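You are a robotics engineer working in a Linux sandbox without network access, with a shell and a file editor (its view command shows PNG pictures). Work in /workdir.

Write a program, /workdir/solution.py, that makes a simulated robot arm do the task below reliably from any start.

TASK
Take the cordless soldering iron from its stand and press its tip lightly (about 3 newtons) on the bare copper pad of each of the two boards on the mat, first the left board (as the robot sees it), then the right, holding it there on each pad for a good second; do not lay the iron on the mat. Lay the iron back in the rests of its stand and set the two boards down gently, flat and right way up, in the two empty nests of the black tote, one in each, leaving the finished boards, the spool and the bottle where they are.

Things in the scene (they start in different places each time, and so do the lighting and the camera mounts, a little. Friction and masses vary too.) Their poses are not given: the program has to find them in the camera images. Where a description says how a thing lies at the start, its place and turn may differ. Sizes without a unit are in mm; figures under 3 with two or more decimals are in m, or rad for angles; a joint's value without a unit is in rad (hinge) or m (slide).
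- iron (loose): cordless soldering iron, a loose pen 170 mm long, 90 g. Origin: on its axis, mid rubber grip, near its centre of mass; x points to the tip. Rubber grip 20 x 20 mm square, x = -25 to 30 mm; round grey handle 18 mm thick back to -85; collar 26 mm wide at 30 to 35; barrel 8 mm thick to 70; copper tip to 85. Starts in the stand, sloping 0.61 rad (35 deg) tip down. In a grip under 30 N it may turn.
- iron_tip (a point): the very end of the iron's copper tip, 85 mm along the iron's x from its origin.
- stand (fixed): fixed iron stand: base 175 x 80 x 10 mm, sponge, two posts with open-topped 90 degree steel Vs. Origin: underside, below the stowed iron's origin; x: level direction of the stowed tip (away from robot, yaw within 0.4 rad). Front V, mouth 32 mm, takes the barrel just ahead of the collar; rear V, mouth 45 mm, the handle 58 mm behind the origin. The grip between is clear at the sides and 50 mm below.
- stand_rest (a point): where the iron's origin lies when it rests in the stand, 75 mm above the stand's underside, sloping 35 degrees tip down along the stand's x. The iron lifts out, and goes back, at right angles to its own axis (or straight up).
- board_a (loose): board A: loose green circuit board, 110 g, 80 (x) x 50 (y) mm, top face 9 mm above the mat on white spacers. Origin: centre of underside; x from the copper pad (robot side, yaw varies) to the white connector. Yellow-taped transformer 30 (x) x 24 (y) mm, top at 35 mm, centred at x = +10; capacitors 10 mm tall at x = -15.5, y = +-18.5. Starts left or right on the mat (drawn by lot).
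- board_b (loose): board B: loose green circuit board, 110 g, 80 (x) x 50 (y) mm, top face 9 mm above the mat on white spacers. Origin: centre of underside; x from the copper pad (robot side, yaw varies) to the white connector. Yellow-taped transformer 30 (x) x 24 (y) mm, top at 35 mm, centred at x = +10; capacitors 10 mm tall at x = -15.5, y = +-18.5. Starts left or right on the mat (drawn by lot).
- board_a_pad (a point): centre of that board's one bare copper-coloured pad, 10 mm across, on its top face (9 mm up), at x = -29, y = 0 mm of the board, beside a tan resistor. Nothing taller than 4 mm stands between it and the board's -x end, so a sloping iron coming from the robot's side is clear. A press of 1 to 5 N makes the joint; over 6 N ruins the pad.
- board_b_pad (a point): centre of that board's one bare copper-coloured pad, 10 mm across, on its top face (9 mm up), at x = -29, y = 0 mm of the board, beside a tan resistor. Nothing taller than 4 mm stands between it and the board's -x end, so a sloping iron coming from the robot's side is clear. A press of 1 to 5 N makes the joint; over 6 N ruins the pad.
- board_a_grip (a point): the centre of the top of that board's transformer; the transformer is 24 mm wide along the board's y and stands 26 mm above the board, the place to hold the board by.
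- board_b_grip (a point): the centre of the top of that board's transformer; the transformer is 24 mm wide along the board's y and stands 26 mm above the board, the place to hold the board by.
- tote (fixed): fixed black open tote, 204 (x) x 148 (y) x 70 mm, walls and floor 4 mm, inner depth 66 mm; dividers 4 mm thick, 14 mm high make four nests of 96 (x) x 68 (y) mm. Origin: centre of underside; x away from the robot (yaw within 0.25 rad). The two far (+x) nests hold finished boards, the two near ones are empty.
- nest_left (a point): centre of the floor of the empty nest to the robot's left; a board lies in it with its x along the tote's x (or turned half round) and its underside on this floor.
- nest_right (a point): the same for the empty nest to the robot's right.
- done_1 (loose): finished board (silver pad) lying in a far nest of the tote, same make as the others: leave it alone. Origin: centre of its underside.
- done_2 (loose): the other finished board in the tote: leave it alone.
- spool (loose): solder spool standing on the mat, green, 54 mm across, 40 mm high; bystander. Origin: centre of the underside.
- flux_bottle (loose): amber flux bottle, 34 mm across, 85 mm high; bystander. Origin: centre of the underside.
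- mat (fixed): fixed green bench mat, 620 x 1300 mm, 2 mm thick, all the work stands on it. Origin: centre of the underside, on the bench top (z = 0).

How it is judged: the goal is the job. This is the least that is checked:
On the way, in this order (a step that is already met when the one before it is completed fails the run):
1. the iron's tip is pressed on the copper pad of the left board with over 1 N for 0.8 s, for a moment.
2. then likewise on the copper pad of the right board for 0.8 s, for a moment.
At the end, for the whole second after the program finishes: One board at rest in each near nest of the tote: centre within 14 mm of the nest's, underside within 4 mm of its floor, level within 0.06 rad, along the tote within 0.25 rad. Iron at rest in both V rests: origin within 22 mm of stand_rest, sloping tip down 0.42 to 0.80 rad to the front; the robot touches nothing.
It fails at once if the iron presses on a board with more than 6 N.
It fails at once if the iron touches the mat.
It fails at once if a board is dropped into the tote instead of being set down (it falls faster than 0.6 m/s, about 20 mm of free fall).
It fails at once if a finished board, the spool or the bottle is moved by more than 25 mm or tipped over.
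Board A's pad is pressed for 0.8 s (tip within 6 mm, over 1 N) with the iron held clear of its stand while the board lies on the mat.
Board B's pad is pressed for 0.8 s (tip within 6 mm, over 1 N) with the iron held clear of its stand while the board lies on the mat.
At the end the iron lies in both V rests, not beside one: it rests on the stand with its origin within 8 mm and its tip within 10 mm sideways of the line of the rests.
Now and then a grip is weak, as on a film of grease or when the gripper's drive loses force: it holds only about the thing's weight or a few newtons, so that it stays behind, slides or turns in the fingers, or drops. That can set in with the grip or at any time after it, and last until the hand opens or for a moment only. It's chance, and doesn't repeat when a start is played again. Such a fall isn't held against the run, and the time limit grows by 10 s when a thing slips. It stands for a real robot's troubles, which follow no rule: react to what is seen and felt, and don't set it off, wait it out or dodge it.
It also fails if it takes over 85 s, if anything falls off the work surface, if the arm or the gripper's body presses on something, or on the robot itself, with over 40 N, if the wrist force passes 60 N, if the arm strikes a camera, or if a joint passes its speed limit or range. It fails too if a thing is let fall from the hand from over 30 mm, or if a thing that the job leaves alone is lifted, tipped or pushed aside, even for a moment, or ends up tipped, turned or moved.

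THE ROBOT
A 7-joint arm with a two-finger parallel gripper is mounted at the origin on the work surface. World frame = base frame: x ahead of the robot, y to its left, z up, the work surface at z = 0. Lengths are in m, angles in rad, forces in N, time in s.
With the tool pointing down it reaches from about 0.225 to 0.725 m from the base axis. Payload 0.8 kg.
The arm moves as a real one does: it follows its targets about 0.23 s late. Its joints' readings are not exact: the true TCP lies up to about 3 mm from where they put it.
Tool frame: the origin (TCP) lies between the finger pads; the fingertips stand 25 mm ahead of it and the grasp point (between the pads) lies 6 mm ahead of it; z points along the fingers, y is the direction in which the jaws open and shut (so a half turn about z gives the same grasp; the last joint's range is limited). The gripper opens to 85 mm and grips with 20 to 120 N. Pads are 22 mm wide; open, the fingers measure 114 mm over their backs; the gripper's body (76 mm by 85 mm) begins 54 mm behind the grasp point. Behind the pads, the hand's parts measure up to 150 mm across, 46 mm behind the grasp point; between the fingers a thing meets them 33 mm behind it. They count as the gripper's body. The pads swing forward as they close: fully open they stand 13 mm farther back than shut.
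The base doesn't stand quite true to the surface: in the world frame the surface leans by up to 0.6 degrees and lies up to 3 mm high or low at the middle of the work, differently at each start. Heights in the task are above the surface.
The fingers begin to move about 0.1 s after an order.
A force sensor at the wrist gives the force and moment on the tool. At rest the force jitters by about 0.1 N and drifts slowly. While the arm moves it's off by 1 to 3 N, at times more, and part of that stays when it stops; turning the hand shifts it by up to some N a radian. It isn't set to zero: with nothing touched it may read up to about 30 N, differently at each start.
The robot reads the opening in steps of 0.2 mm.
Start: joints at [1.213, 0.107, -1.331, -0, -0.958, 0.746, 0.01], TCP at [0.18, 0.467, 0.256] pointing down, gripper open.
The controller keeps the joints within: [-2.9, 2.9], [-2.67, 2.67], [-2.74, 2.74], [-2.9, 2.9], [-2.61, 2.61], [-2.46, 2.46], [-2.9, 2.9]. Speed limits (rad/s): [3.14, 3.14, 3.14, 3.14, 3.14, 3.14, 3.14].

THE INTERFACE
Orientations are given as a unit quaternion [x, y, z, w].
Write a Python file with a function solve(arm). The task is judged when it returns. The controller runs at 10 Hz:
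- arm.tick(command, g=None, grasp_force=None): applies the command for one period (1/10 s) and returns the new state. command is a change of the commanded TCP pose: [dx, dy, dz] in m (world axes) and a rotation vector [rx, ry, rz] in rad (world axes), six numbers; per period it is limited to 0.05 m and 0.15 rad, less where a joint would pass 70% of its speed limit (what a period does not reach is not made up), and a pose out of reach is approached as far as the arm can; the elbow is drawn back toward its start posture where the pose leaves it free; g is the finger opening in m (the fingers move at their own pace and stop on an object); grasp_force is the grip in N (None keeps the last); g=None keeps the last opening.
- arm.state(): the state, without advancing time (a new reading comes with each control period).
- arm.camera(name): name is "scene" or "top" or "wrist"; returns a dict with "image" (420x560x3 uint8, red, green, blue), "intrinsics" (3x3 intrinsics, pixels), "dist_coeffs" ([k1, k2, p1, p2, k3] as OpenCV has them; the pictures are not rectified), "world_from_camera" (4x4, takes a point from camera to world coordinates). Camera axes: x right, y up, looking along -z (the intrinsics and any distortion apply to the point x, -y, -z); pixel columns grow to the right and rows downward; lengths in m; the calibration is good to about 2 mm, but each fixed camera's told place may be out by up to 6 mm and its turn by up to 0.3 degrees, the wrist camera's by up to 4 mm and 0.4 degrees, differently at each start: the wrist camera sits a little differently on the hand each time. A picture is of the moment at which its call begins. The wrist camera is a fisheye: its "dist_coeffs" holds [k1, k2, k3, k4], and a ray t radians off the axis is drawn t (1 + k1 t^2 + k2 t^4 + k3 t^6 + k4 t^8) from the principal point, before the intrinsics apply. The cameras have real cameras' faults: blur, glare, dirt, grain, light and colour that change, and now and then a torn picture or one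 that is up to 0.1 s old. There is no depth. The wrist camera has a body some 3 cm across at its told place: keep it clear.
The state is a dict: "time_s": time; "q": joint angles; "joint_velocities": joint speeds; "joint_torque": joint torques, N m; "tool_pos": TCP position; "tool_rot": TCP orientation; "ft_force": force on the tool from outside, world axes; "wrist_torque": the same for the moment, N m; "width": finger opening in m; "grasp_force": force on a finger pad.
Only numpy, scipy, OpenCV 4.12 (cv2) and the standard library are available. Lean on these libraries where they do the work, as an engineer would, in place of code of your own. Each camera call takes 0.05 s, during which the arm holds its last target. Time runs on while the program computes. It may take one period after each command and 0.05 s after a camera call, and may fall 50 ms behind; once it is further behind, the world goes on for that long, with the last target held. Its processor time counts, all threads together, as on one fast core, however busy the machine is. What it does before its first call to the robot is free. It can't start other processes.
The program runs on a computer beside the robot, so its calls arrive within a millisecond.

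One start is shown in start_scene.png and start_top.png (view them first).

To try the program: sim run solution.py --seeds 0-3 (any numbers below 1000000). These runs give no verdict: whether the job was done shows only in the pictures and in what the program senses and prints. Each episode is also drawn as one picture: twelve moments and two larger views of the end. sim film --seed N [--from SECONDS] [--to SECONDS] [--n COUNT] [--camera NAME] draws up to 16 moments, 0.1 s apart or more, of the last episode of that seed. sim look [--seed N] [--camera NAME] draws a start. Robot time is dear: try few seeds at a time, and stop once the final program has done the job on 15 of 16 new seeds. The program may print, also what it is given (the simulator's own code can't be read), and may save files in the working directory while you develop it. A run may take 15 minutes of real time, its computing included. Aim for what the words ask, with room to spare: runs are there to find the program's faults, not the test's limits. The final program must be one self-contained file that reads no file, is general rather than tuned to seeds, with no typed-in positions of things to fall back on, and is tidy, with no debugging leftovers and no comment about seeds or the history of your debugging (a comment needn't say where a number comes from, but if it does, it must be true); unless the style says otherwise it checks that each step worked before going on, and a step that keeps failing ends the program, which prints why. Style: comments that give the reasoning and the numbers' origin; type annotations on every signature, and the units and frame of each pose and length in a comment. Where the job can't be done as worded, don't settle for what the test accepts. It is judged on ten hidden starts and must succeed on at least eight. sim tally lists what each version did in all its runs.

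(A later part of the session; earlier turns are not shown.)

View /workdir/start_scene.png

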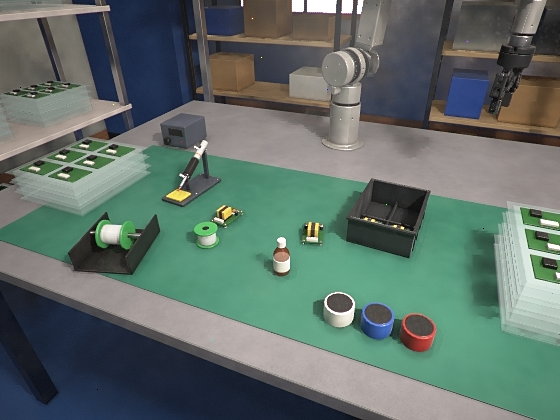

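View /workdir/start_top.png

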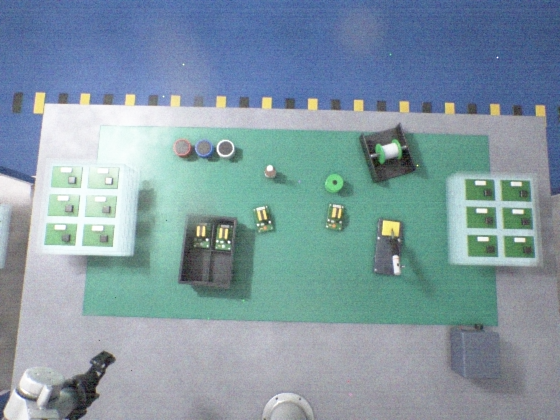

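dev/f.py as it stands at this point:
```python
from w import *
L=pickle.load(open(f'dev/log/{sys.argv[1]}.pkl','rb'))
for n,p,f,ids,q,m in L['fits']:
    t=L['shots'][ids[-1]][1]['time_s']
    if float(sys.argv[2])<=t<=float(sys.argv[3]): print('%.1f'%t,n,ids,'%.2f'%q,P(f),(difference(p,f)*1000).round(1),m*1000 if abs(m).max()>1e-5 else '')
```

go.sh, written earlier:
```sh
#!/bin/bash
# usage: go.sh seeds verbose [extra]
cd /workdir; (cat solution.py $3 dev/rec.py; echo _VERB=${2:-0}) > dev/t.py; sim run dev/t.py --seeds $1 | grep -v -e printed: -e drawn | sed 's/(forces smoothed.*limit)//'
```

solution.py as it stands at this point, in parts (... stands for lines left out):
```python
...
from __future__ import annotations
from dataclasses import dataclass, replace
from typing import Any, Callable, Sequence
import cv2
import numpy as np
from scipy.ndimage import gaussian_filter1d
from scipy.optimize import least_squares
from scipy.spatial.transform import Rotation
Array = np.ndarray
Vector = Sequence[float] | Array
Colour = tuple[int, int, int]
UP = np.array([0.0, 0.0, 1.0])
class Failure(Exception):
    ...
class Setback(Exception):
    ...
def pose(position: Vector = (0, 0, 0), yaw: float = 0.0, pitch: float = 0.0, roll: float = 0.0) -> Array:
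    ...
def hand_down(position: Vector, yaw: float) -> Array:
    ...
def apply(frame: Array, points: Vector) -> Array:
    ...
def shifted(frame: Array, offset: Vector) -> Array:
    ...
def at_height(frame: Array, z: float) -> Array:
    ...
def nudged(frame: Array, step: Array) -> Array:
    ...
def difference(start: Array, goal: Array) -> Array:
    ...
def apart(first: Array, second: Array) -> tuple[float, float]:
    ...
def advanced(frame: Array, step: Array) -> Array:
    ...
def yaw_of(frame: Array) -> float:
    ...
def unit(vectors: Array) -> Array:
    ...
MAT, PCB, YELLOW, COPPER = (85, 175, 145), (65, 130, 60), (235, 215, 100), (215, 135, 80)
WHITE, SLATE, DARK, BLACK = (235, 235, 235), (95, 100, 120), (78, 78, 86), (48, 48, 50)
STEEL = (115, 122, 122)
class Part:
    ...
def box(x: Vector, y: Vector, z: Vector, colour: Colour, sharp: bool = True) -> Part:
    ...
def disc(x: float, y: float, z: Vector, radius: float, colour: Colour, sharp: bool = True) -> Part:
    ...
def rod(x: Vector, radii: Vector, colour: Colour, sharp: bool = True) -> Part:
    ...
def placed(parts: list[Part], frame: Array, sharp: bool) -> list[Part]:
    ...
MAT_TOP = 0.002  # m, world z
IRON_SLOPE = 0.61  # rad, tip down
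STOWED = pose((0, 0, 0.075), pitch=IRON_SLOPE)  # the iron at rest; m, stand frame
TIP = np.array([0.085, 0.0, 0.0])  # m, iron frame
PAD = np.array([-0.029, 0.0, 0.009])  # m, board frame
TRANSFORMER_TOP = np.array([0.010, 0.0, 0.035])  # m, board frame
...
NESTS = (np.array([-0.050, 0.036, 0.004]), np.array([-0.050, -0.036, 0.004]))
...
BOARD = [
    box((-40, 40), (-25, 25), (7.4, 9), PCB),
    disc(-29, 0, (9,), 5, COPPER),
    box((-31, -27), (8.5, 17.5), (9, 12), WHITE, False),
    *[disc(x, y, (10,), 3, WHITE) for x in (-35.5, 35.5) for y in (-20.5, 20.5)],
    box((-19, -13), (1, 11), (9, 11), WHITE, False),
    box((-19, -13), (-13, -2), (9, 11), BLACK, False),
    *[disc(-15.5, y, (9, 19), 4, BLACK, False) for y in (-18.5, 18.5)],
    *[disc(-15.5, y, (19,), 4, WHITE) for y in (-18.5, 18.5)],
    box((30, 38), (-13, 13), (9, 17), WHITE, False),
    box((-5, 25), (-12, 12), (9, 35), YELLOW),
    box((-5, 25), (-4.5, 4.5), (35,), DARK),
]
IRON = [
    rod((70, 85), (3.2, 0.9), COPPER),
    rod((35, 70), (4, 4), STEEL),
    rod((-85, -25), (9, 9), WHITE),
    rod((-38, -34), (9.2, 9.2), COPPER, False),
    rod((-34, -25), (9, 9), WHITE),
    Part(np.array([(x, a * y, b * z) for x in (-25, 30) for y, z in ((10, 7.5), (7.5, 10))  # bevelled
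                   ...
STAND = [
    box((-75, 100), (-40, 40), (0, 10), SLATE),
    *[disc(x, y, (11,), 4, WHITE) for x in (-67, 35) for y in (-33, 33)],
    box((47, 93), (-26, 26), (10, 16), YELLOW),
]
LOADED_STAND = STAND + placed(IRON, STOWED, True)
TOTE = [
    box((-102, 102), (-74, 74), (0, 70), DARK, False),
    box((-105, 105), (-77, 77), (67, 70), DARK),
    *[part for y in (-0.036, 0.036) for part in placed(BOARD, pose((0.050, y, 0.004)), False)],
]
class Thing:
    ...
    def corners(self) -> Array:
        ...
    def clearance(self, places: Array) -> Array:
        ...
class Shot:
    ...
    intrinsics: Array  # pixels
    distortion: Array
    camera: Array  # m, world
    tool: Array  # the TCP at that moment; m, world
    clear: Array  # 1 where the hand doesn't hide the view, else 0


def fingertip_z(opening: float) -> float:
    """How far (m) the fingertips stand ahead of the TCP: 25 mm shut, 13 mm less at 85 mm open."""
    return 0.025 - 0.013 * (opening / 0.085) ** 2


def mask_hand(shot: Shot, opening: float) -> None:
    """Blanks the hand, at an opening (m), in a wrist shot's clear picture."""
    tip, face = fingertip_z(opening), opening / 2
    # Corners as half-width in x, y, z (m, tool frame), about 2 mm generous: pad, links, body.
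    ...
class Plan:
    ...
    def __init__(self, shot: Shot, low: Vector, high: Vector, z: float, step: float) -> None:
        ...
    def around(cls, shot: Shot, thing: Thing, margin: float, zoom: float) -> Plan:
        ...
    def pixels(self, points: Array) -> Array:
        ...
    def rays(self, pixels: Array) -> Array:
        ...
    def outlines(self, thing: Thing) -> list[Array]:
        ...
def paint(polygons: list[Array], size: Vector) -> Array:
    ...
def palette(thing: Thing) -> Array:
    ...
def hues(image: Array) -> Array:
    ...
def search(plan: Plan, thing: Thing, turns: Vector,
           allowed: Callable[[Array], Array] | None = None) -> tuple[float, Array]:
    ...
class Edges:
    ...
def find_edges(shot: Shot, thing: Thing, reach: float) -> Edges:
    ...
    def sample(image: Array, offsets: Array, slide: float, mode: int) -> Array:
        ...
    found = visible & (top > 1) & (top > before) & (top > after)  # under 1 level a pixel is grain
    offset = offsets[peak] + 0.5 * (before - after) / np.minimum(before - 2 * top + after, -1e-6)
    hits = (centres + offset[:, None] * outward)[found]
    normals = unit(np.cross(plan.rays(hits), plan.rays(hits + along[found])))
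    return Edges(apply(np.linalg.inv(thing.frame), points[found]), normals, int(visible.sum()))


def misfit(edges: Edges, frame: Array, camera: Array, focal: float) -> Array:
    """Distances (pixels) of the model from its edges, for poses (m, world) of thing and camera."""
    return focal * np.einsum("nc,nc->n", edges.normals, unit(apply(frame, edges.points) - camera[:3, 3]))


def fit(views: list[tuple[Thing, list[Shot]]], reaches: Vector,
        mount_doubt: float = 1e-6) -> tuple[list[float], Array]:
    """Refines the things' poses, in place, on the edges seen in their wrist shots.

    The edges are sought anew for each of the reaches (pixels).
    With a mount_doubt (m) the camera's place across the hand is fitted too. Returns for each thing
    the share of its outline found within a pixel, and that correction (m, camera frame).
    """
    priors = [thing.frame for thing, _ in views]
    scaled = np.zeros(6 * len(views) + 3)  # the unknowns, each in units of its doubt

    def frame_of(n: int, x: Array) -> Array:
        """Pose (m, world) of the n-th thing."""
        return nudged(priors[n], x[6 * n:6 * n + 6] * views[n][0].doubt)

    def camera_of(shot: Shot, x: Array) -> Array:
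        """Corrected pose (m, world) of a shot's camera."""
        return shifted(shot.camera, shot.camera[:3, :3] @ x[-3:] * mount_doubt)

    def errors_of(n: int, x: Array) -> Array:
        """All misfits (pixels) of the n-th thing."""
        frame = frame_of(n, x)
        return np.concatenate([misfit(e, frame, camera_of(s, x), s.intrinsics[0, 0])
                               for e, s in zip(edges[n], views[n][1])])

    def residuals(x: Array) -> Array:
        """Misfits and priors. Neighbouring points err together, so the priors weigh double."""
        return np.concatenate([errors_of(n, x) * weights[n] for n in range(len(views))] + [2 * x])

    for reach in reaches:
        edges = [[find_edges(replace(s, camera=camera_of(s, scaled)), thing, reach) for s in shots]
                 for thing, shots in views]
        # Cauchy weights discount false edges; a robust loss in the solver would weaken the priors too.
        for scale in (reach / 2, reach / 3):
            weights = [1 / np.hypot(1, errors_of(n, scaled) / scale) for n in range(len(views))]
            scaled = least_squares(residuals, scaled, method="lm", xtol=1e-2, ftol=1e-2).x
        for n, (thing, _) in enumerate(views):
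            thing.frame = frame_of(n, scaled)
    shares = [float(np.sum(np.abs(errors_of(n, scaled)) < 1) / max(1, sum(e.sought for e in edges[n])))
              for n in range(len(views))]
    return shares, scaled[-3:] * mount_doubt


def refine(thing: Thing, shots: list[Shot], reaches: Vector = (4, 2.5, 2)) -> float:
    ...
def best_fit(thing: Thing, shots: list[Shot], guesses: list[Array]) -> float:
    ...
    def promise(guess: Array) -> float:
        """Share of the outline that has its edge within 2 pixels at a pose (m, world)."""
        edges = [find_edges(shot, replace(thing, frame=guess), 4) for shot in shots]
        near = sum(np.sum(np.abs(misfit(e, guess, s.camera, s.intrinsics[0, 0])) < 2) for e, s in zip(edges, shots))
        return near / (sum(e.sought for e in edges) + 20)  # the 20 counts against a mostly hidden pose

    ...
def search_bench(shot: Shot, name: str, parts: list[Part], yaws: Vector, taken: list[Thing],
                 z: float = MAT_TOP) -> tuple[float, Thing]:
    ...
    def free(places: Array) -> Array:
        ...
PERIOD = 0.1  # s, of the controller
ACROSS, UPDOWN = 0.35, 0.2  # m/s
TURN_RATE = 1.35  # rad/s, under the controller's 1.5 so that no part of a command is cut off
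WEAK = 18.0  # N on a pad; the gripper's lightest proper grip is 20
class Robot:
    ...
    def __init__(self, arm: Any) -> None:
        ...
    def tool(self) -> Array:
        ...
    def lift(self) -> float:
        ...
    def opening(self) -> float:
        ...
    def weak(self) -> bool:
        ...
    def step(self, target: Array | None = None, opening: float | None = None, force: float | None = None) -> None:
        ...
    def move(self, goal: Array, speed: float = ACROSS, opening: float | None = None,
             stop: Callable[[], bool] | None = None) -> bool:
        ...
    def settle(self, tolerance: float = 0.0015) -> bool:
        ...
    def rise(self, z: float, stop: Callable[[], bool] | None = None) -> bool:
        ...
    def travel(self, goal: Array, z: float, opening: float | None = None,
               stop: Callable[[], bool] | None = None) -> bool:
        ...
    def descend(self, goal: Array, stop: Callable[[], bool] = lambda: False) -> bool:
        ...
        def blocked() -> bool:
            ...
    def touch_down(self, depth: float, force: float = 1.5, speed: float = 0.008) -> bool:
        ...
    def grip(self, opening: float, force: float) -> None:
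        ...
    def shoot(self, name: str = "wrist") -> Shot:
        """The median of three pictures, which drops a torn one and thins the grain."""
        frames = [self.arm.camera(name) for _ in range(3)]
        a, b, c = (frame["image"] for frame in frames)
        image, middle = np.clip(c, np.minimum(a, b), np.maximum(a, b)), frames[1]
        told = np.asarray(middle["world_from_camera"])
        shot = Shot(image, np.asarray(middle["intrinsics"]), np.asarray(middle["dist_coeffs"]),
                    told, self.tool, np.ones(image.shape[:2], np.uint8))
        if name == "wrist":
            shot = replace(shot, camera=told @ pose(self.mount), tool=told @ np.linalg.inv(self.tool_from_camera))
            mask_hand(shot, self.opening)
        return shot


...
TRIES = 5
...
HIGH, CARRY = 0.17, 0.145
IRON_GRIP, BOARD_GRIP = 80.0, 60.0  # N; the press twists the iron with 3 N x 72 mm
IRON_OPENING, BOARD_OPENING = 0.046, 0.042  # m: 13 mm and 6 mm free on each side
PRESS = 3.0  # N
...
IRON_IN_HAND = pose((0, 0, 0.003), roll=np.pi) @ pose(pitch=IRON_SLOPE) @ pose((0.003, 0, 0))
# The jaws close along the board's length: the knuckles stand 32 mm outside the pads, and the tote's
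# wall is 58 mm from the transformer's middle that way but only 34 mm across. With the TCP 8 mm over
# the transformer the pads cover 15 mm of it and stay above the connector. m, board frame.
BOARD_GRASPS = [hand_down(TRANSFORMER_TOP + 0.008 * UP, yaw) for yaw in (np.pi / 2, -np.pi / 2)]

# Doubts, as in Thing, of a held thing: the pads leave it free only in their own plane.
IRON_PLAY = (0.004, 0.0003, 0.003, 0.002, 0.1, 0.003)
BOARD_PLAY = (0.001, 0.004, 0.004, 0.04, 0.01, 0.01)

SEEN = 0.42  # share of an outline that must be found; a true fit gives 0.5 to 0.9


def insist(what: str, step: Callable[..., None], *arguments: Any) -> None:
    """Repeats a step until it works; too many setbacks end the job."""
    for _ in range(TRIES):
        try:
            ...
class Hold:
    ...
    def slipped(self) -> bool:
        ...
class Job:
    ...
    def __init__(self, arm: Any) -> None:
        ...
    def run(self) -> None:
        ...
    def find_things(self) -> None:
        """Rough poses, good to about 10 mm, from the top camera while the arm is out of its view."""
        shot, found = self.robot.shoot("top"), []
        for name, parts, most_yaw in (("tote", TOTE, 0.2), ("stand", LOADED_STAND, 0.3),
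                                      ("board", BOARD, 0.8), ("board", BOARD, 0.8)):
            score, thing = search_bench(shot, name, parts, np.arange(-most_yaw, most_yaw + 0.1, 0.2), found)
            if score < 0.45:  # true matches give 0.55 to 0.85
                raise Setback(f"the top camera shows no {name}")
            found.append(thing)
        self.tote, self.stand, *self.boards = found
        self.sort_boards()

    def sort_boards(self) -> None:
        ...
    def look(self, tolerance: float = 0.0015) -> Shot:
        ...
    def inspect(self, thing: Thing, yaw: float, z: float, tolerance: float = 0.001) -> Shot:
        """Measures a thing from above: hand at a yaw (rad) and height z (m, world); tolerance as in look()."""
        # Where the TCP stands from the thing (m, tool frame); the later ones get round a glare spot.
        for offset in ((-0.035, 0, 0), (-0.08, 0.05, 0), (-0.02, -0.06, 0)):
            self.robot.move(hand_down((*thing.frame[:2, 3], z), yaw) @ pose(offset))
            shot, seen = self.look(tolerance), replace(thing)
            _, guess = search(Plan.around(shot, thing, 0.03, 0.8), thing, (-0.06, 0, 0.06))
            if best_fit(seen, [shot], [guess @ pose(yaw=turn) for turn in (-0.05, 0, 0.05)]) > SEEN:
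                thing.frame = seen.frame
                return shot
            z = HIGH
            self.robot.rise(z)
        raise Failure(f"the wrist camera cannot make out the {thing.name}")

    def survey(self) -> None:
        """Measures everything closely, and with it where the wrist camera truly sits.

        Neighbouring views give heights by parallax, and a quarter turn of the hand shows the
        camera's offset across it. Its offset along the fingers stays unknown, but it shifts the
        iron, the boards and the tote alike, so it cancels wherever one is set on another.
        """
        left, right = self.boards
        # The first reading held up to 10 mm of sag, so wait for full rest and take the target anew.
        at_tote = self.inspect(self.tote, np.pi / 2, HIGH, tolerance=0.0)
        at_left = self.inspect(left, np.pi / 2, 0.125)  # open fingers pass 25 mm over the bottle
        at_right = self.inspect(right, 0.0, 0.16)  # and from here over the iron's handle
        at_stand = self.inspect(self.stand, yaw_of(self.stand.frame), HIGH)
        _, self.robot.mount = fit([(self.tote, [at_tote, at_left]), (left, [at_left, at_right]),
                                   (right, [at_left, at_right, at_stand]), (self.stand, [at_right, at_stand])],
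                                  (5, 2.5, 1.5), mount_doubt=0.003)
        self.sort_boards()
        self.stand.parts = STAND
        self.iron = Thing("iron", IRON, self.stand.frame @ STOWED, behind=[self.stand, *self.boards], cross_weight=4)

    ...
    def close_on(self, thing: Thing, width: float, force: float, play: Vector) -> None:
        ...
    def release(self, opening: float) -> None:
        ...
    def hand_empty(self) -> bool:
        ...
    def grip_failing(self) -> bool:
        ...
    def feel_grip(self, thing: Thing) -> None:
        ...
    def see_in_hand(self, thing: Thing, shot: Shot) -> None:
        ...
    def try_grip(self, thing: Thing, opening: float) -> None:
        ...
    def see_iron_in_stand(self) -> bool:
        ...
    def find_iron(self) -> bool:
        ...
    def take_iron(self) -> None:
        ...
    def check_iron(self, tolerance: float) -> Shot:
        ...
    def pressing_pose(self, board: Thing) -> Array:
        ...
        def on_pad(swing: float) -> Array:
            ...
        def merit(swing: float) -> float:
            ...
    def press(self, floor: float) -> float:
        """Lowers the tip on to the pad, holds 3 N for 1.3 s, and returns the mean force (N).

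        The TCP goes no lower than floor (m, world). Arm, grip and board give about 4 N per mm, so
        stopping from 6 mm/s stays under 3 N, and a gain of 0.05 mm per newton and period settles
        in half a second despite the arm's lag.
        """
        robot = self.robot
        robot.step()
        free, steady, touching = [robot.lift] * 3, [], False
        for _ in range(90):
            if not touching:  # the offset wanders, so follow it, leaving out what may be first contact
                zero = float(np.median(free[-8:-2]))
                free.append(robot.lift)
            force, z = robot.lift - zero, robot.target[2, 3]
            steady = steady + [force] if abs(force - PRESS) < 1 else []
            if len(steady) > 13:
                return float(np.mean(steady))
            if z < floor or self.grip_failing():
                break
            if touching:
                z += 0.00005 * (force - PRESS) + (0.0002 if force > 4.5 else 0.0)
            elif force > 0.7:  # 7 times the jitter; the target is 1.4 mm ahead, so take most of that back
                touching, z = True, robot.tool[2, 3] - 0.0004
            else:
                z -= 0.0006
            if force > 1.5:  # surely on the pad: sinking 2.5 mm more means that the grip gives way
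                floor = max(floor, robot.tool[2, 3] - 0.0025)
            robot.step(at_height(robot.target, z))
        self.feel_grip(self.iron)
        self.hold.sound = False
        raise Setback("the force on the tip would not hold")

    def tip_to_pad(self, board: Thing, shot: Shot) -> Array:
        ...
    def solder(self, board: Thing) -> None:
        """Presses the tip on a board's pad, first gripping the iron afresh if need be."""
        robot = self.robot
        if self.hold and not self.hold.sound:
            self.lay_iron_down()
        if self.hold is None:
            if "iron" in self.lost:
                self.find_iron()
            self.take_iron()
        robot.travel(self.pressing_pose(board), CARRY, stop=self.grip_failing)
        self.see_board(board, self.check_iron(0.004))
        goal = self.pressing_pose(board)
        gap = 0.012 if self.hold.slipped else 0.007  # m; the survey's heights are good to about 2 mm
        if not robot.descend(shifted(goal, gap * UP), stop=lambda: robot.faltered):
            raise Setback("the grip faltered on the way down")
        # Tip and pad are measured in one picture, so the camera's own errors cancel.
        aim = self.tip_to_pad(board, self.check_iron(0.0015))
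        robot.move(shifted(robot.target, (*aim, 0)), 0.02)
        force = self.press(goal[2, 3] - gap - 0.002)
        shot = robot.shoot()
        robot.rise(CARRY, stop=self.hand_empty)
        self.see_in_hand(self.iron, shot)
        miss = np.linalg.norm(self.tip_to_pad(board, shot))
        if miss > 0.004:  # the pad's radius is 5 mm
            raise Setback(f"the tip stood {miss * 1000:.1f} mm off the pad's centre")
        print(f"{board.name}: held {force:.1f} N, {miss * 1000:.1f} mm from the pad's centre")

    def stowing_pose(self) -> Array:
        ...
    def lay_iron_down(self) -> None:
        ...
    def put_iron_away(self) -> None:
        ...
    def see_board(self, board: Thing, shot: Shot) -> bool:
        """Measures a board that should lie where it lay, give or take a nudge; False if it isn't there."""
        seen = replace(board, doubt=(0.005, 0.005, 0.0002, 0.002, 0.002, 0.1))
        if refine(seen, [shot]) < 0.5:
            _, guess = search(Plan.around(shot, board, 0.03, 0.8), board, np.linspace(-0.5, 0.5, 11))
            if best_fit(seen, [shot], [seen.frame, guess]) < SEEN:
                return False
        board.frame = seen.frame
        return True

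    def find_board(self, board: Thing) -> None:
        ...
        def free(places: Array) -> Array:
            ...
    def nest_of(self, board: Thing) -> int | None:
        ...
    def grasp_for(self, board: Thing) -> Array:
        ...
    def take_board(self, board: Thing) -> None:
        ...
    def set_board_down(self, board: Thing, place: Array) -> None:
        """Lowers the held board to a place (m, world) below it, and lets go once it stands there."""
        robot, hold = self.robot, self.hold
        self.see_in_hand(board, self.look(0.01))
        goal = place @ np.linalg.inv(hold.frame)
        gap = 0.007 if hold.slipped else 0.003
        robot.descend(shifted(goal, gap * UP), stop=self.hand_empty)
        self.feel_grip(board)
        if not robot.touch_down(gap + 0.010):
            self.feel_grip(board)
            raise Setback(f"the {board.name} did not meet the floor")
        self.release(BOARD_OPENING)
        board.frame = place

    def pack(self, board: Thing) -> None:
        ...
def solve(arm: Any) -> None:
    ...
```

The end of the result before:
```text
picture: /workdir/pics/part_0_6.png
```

```bash
cd /workdir; python3 - <<'E'
s=open('solution.py').read()
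a=s.index("        at_left = self.inspect(left, np.pi / 2");b=s.index("        self.sort_boards()\n        self.stand.parts")
s=s[:a]+'''        across = self.inspect(left, np.pi / 2, 0.125)  # open fingers pass 25 mm over the bottle
        seen_across = left.frame[:2, 3]
        at_left = self.inspect(left, 0.0, 0.125)
        # The offset turned with the hand and the board did not: that gives a first value for it.
        turn = (across.camera - at_left.camera)[:2, :2]
        self.robot.mount = np.r_[np.linalg.solve(turn, left.frame[:2, 3] - seen_across), 0.0]
        left.frame = shifted(left.frame, at_left.camera[:3, :3] @ self.robot.mount)
        across, at_left = across.remounted(self.robot.mount), at_left.remounted(self.robot.mount)
        at_right = self.inspect(right, 0.0, 0.16)  # from here they rise over the iron's handle
        at_stand = self.inspect(self.stand, yaw_of(self.stand.frame), HIGH)
        self.robot.mount += fit([(left, [across, at_left, at_right]), (right, [at_left, at_right, at_stand]),
                                 (self.stand, [at_right, at_stand])], (5, 3, 2, 1.5), mount_doubt=0.002)[1]
        # The bare rim tells little of the tote's height, but the mat leans too little to matter
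        # between it and the nearer board.
        nearer = min(self.boards, key=lambda board: self.tote.clearance(board.frame[:3, 3]))
        self.tote.frame = at_height(self.tote.frame, nearer.frame[2, 3])
        self.tote.doubt = LYING_STILL
        if refine(self.tote, [at_tote.remounted(self.robot.mount), at_left], (6, 4, 2.5, 2)) < SEEN / 2:
            raise Failure("the views of the tote do not agree")
'''+s[b:]
s=s.replace('''else 0


def fingertip_z''','''else 0

    def remounted(self, offset: Array) -> Shot:
        """The shot with its camera's place corrected by an offset (m, camera frame)."""
        return replace(self, camera=shifted(self.camera, self.camera[:3, :3] @ offset))


def fingertip_z''')
s=s.replace('''    def camera_of(shot: Shot, x: Array) -> Array:
        """Corrected pose (m, world) of a shot's camera."""
        return shifted(shot.camera, shot.camera[:3, :3] @ x[-3:] * mount_doubt)

''','')
s=s.replace('''misfit(e, frame, camera_of(s, x), s.intrinsics[0, 0])
''','''misfit(e, frame, s.remounted(x[-3:] * mount_doubt))
''').replace("replace(s, camera=camera_of(s, scaled))","s.remounted(scaled[-3:] * mount_doubt)")
s=s.replace('''def misfit(edges: Edges, frame: Array, camera: Array, focal: float) -> Array:
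    """Distances (pixels) of the model from its edges, for poses (m, world) of thing and camera."""
    return focal * np.einsum("nc,nc->n", edges.normals, unit(apply(frame, edges.points) - camera[:3, 3]))''','''def misfit(edges: Edges, frame: Array, shot: Shot) -> Array:
    """Distances (pixels) of the model, at a pose (m, world), from the edges found in a shot."""
    rays = unit(apply(frame, edges.points) - shot.camera[:3, 3])
    return shot.intrinsics[0, 0] * np.einsum("nc,nc->n", edges.normals, rays)''').replace("misfit(e, guess, s.camera, s.intrinsics[0, 0])","misfit(e, guess, s)")
s=s.replace("shot = replace(shot, camera=told @ pose(self.mount), tool=told @ np.linalg.inv(self.tool_from_camera))","shot = replace(shot, tool=told @ np.linalg.inv(self.tool_from_camera)).remounted(self.mount)")
s=s.replace("doubt=(0.005, 0.005, 0.0002, 0.002, 0.002, 0.1))","doubt=LYING_STILL)")
s=s.replace('''0.04, 0.01, 0.01)
''','''0.04, 0.01, 0.01)
LYING_STILL = (0.01, 0.01, 0.0002, 0.002, 0.002, 0.1)  # and of one on the mat, its height known
''')
# stand over the thing with the camera for the boards
s=s.replace("for offset in ((-0.035, 0, 0), (-0.08, 0.05, 0), (-0.02, -0.06, 0)):","for offset in ((-0.045, 0, 0), (-0.09, 0.05, 0), (-0.02, -0.06, 0)):")
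s=s.replace("if abs(force - PRESS) < 1 else []","if PRESS - 0.6 < force < PRESS + 1.5 else []")
s=s.replace('''        shot = robot.shoot()
        robot.rise(CARRY, stop=self.hand_empty)''','''        shot = robot.shoot()
        robot.move(shifted(robot.target, 0.002 * UP), 0.007)  # ease off, so as not to drag the board
        robot.rise(CARRY, stop=self.hand_empty)''')
s=s.replace("gap = 0.007 if hold.slipped else 0.003","gap = 0.008 if hold.slipped else 0.004")
open('solution.py','w').write(s)
E
dev/go.sh 5-6; for k in 3938919 8811565; do python3 dev/f.py $k 0 70 | awk '{k=$1 $2 $3 $4 $5; if (k!=p) print; p=k}'; done
```

```text
seed 5: ran (54.9 s, 0.65 s of it while the program computed)
  peaks : {'wrist_N': 3.75, 'joint_speed': 0.51}
    [0.0] key 3938919
    [21.9] left board: held 3.2 N, 0.2 mm from the pad's centre
    [29.2] right board: held 2.9 N, 0.0 mm from the pad's centre
    [33.8] iron: back in its rests
    [44.1] right board: in its nest, 1.4 mm from the centre
    [53.5] left board: in its nest, 1.3 mm from the centre
    [53.5] Done.
    [53.5] 12.4:w18.8/g78 32.5:w32.1/g0 37.8:w29.0/g40 37.9:w28.6/g64 43.0:w41.1/g0 47.4:w29.0/g40 47.5:w28.6/g64 52.4:w41.1/g0
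seed 6: ran (59.51 s, 0.96 s of it while the program computed)
  peaks : {'wrist_N': 4.27, 'joint_speed': 0.45}
    [0.0] key 8811565
    [21.6] left board: held 3.2 N, 0.2 mm from the pad's centre
    [28.9] right board: held 3.0 N, 0.5 mm from the pad's centre
    [33.8] iron: back in its rests
    [44.3] right board: in its nest, 2.2 mm from the centre
    [49.4] packing the left board: the left board did not come along firmly
    [58.1] left board: in its nest, 1.7 mm from the centre
    [58.1] Done.
    [58.1] 12.6:w18.8/g79 32.6:w32.1/g0 37.6:w29.0/g38 37.7:w28.4/g64 43.3:w41.1/g0 47.4:w29.0/g37 47.5:w28.4/g64 47.7:w30.0/g5 49.4:w41.5/g0 52.2:w29.0/g37 52.3:w28.4/g64 57.1:w41.1/g0
2 run
3.1 tote [1] 0.87 [560.8 253.1   3.1 -99.1   0.1   0.2] [  3.7  -0.7   1.1   0.2   0.1 -49.1] 
3.1 tote [1] 0.85 [560.8 253.1   3.1 -99.5   0.1   0.3] [ 3.7 -0.7  1.1  0.3  0.1  0.5] 
4.8 left board [2] 0.60 [ 602.3   85.8    0.7 -398.4    0.1    0. ] [-0.8 -0.8 -1.3  0.1  0.1 51.6] 
4.8 left board [2] 0.61 [ 602.3   85.8    1.  -396.2    0.1   -0. ] [ -0.7  -0.8  -1.    0.    0.1 -46.2] 
4.8 left board [2] 0.67 [ 602.4   85.8    1.1 -397.     0.     0.1] [-0.7 -0.7 -0.9  0.1  0.   3. ] 
7.0 left board [3] 0.62 [ 602.3   79.5    1.5 -399.5    0.1    0.4] [ -0.1   1.3   0.4   0.3  -0.  -52.4] 
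7.0 left board [3] 0.64 [ 602.4   79.5    2.2 -399.5    0.1    0.5] [ 0.   1.3  1.1  0.4 -0.2 47.5] 
7.0 left board [3] 0.66 [ 602.4   79.5    2.1 -397.9    0.1    0.6] [ 0.   1.3  1.   0.5 -0.2 -0.9] 
8.4 right board [4] 0.66 [520.8 -37.9   1.5 338.7   0.   -0. ] [  0.3   0.4  -0.5  -0.   -0.  -61.3] 
8.4 right board [4] 0.68 [520.8 -38.    1.8 336.3   0.   -0.2] [ 0.3  0.3 -0.2 -0.2 -0.  36.3] 
10.1 stand [5] 0.79 [ 528.8 -225.6   -4.3  153.4    0.3    2.4] [ -0.2  -0.6  -6.3   2.3   0.7 -46.6] 
10.1 stand [5] 0.81 [ 528.7 -225.6   -4.4  153.1    0.5    2.6] [-0.2 -0.6 -6.4  2.5  0.8 53.1] 
8.4 left board [2, 3, 4] 0.56 [ 599.    82.8    0.5 -398.8    0.3    0.7] [-0.2  0.2 -2.5  0.1  0.2 -0.9] [-0.05  0.14  0.6 ]
10.1 right board [3, 4, 5] 0.58 [521.  -38.    0.2 340.6   0.2  -0.3] [ 0.2  0.1 -1.6 -0.2  0.1  4.2] [-0.05  0.14  0.6 ]
10.1 stand [4, 5] 0.67 [ 529.4 -225.5   -2.4  152.3    2.8    4.5] [ 0.7  0.1  2.   1.5  2.5 -0.9] [-0.05  0.14  0.6 ]
7.0 tote [1, 3] 0.51 [558.5 251.3   0.5 -98.4   0.1   0.2] [-2.2 -1.8  0.1 -0.  -0.   0.7] 
12.5 iron [6] 0.76 [ 529.5 -226.    72.6  155.   612.7   -0.2] [-0.2 -0.2 -0.  -0.1 -0.1 -0.3] 
13.2 iron [7] 0.82 [ 528.4 -226.2   78.6  153.5  593.5    0.4] [ -0.7  -0.1  -1.8   3.1 -19.9   0.1] 
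15.6 iron [8] 0.79 [ 505.2  112.9  139.1 -297.5  591.1   -0.7] [ -0.6   0.2  -1.4  -5.2 -17.2   0. ] 
15.6 left board [8] 0.75 [ 599.2   82.8    0.5 -397.2    0.3    0.7] [ 0.2 -0.   0.   0.  -0.   1.6] 
16.9 iron [9] 0.87 [ 505.8  114.7   64.5 -296.7  595.7    0.9] [ -0.6   0.2  -1.5  -3.8 -12.6   0.1] 
16.9 left board [9] 0.73 [ 599.6   82.8    0.5 -398.4    0.3    0.7] [ 0.4  0.1  0.   0.  -0.  -1.1] 
20.7 iron [10] 0.87 [ 505.4  114.6   56.2 -296.6  588.9    0.6] [ -0.6   0.2  -1.4  -5.9 -19.4   0. ] 
20.7 left board [10] 0.71 [ 599.6   82.9    0.5 -398.5    0.3    0.8] [ 0.1  0.   0.   0.1 -0.  -0.1] 
23.1 iron [11] 0.84 [428.5 -70.4 139.8 335.5 593.2  -1.6] [ -0.5  -0.2  -1.3   5.1 -14.5   0.1] 
23.1 right board [11] 0.72 [520.8 -37.5   0.2 346.3   0.2  -0.4] [-0.2  0.5 -0.  -0.  -0.   5.8] 
24.4 iron [12] 0.87 [428.  -71.2  64.4 346.2 595.2  -0.3] [ -0.5  -0.1  -1.3   4.7 -12.7   0.2] 
24.4 right board [12] 0.68 [521.  -37.4   0.2 348.4   0.2  -0.4] [ 0.2  0.1 -0.  -0.   0.   2.1] 
28.1 iron [13] 0.83 [427.4 -71.1  54.9 346.3 594.3   0.2] [ -0.5  -0.1  -1.4   5.1 -13.7   0.2] 
28.1 right board [13] 0.72 [521.  -37.3   0.2 346.2   0.2  -0.5] [ 0.   0.  -0.  -0.1 -0.  -2.2] 
30.3 iron [14] 0.88 [ 523.6 -221.4  135.6  161.1  598.3    4.2] [ -0.5  -0.1  -1.3   2.7 -17.2  -0.1] 
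33.8 iron [15] 0.48 [ 525.  -226.8   76.1  154.3  612.3   -2.1] [ 1.  -0.1 -0.6 -6.  -1.4  3.3] 
33.8 iron [15] 0.68 [ 529.8 -225.9   72.1  156.3  614.4    8.9] [ 0.1 -0.1 -0.5  2.5  2.1 -1.1] 
36.0 right board [16] 0.83 [521.  -37.5   0.2 337.7   0.2  -0.6] [ 0.  -0.2 -0.  -0.  -0.  -8.5] 
38.5 right board [17] 0.76 [520.  -38.    7.6 331.5   3.6 -12.4] [  1.   -0.5  -0.6 -13.   -5.1  -5.9] 
41.0 right board [18] 0.70 [511.3 286.3 100.  -89.1   5.1  -3. ] [ 0.6 -0.2 -0.5 -2.6  1.1 -0.7] 
44.1 right board [19] 0.72 [513.3 291.1   4.7 -95.    9.6   1. ] [ 1.  -0.9  0.1  1.8  9.4  3.4] 
45.8 left board [20] 0.81 [ 599.1   82.4    0.5 -398.3    0.3    0.8] [-0.5 -0.4 -0.  -0.   0.   0.2] 
48.1 left board [21] 0.71 [ 598.5   82.8    8.  -398.4    3.9    8.4] [ 1.   0.3 -0.5  8.4 -3.3 -0.4] 
50.1 left board [22] 0.72 [ 509.2  217.2  101.2 -108.8   -0.3    9.9] [ 0.7  0.5 -0.8  8.7 -0.9 -1.2] 
53.5 left board [23] 0.80 [506.4 220.8   4.7 -99.2   5.4   7. ] [ 1.2  0.4  0.2  7.3  4.6 -0.8] 
2.9 tote [1] 0.83 [516.1 294.    1.3 -53.4   0.1   0.3] [-0.4  0.2 -0.7  0.3  0.1 96.6] 
2.9 tote [1] 0.81 [516.1 294.1   1.2 -53.5   0.2   0.5] [-0.4  0.3 -0.8  0.5  0.1 46.5] 
2.9 tote [1] 0.84 [516.1 294.2   1.1 -53.2   0.3   0.5] [-0.4  0.4 -0.9  0.5  0.2 -3.2] 
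4.8 left board [2] 0.77 [443.6  98.3   6.3  86.    0.2  -0.3] [ -0.    0.4   4.3  -0.3   0.2 -64. ] 
4.8 left board [2] 0.79 [443.7  98.4   6.1  85.2   0.2  -0.3] [ -0.    0.4   4.1  -0.3   0.2 -14.8] 
4.8 left board [2] 0.76 [443.6  98.3   6.2  84.5   0.3  -0.4] [-0.1  0.4  4.2 -0.4  0.3 34.5] 
6.9 left board [3] 0.79 [440.6  95.5   8.7  85.6   0.2   0. ] [-0.1  0.2  2.6  0.3  0.1 50.3] 
6.9 left board [3] 0.76 [440.6  95.5   8.6  85.9   0.3  -0. ] [-0.1  0.2  2.4  0.2  0.2  0.7] 
8.3 right board [4] 0.69 [543.6 -37.2   4.5 254.5   0.3   0.2] [  0.4   0.3   2.5   0.1   0.4 -45.5] 
8.3 right board [4] 0.68 [543.6 -37.2   4.3 253.4   0.2   0.2] [ 0.4  0.3  2.3  0.1  0.3 53.4] 
8.3 right board [4] 0.63 [543.5 -37.2   4.2 252.7   0.2   0.2] [0.3 0.3 2.2 0.2 0.2 2.7] 
10.3 stand [5] 0.80 [ 540.6 -336.5    3.7  221.1    0.9    1.3] [-0.5  0.1  1.7  1.1  1.1 71.1] 
10.3 stand [5] 0.81 [ 540.5 -336.5    3.7  221.3    1.     1.3] [ -0.6   0.1   1.7   1.    1.3 -28.7] 
8.3 left board [2, 3, 4] 0.68 [440.6  98.5   7.8  86.4   0.6   0.1] [-0.1  0.1 -1.   0.1  0.4  0.4] [-0.06  0.03 -0.5 ]
10.3 right board [3, 4, 5] 0.52 [543.9 -37.    5.8 252.6   0.4   0.5] [ 0.3  0.2  1.3  0.3  0.1 -1.9] [-0.06  0.03 -0.5 ]
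10.3 stand [4, 5] 0.56 [ 541.5 -336.4    5.4  221.1    2.     2.9] [ 1.   0.1  1.7  1.3  1.3 -0.2] [-0.06  0.03 -0.5 ]
6.9 tote [1, 3] 0.57 [515.5 291.5   7.9 -52.6   0.2   0.3] [-0.6 -2.6  0.1 -0.1 -0.1  0.6] 
12.7 iron [6] 0.75 [ 541.8 -337.2   80.3  225.1  612.     1.2] [ 0.  -0.7 -0.   1.   0.2  1.3] 
13.4 iron [7] 0.91 [ 541.  -337.1   87.9  227.   609.8    2.7] [-0.2 -0.  -0.7  0.9 -3.4  0.1] 
16.2 iron [8] 0.81 [343.7  89.  141.5  87.1 591.2   1.3] [ -0.3  -0.   -0.6   1.2 -13.    0. ] 
16.2 left board [8] 0.76 [440.8  99.1   7.8  86.7   0.7   0.1] [ 0.2  0.6 -0.   0.   0.   0.3] 
17.3 iron [9] 0.89 [342.6  90.6  72.7  86.9 605.9   0.2] [-0.3  0.  -0.8  0.3 -3.3  0.1] 
17.3 left board [9] 0.75 [440.7  99.    7.8  87.1   0.6   0.3] [-0.1 -0.1 -0.   0.1 -0.   0.4] 
20.6 iron [10] 0.79 [342.2  90.6  63.8  87.4 605.8   0.5] [-0.2  0.1 -0.9  0.5 -3.4  0.3] 
20.6 left board [10] 0.74 [440.6  99.    7.8  87.    0.7   0.3] [-0.  -0.1 -0.   0.1  0.  -0.1] 
22.9 iron [11] 0.87 [447.1 -60.4 138.9 252.4 588.5   1. ] [ -0.3  -0.1  -0.8   5.7 -22.1  -0. ] 
22.9 right board [11] 0.78 [544.  -36.8   5.8 248.1   0.4   0.6] [ 0.   0.2  0.   0.   0.  -4.5] 
24.1 iron [12] 0.81 [448.4 -61.3  70.5 248.1 604.2   0.4] [-0.4 -0.  -0.8  1.5 -4.5  0.5] 
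24.1 right board [12] 0.70 [544.3 -36.8   5.8 250.9   0.5   0.5] [ 0.3  0.   0.  -0.   0.   2.8] 
27.7 iron [13] 0.78 [448.5 -61.   63.1 247.8 595.2  -0.4] [ -0.3  -0.   -0.6   3.5 -13.5   0.1] 
27.7 right board [13] 0.72 [544.4 -36.9   5.8 248.4   0.5   0.5] [ 0.1 -0.1  0.  -0.1 -0.  -2.4] 
30.4 iron [14] 0.88 [ 538.5 -334.1  136.4  228.1  607.7    6. ] [-0.3 -0.  -0.9  1.5 -5.9  0.2] 
33.8 iron [15] 0.47 [ 537.2 -337.8   83.6  222.   611.1   19.1] [  1.    0.   -0.7  12.7   2.  -10. ] 
33.8 iron [15] 0.65 [ 541.6 -336.9   80.1  222.5  613.2   15.9] [-0.1 -0.3 -0.2  9.6  3.5 -7.7] 
36.0 right board [16] 0.78 [544.2 -38.1   5.8 245.9   0.5   0.4] [-0.2 -1.2  0.  -0.1  0.  -2.6] 
38.4 right board [17] 0.75 [543.1 -38.   13.7 246.1   5.6  -8.1] [ 0.9  0.   0.  -9.8 -1.4  0.3] 
40.9 right board [18] 0.83 [468.  324.3 101.2 -44.9   4.   -8.3] [ 0.8 -0.2  0.  -8.6  1.5  0.7] 
44.3 right board [19] 0.75 [468.4 329.2  10.1 -51.4  11.3 -13.2] [  1.   -0.9  -1.8 -13.   11.8   1.3] 
45.9 left board [20] 0.73 [440.9  98.3   7.8  86.7   0.7   0.2] [ 0.3 -0.7  0.  -0.1 -0.  -0.3] 
48.1 left board [21] 0.44 [439.3 100.5  14.7  85.1   5.5   9.9] [ 0.6  2.7  0.3 10.4  0.8 -2. ] 
48.1 left board [21] 0.32 [437.1 116.3  19.5  89.8   4.3 602.6] [-0.  -0.4 -0.8  3.1 -0.3  1. ] 
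48.1 left board [21] 0.54 [438.3 110.2  11.2  90.    6.9 387. ] [  0.7  -0.7   0.2 -12.6   0.5   1.8] 
48.1 left board [21] 0.76 [439.6  98.    5.3  87.1   7.6   7.9] [ 0.9  0.2  2.9  8.2  2.7 -0. ] 
48.1 left board [21] 0.65 [439.8  97.5   6.9  84.4   5.7 -40. ] [ 0.8  3.1  4.3 60.3  5.3 -2.7] 
48.1 left board [21] 0.72 [439.9  98.3   6.8  87.2   7.1  -5.9] [ 1.2  0.5 -1.6 -5.5  1.1  0.1] 
50.6 left board [22] 0.77 [441.2  98.5   7.8  90.8   0.7   0.3] [0.3 0.3 0.  0.  0.  4.1] 
52.9 left board [23] 0.72 [440.9  98.3  14.3  90.4   5.   -5.2] [ 1.2  0.1 -1.  -5.1  0.4 -0.7] 
54.7 left board [24] 0.83 [462.3 252.1  99.  -46.    4.8 -16.1] [  1.   -0.8  -1.3 -15.7   1.2  -0.4] 
58.1 left board [25] 0.79 [465.1 257.6  11.1 -55.7   9.   -3.4] [ 1.4 -0.6 -0.7 -3.2  9.  -3.1]
```

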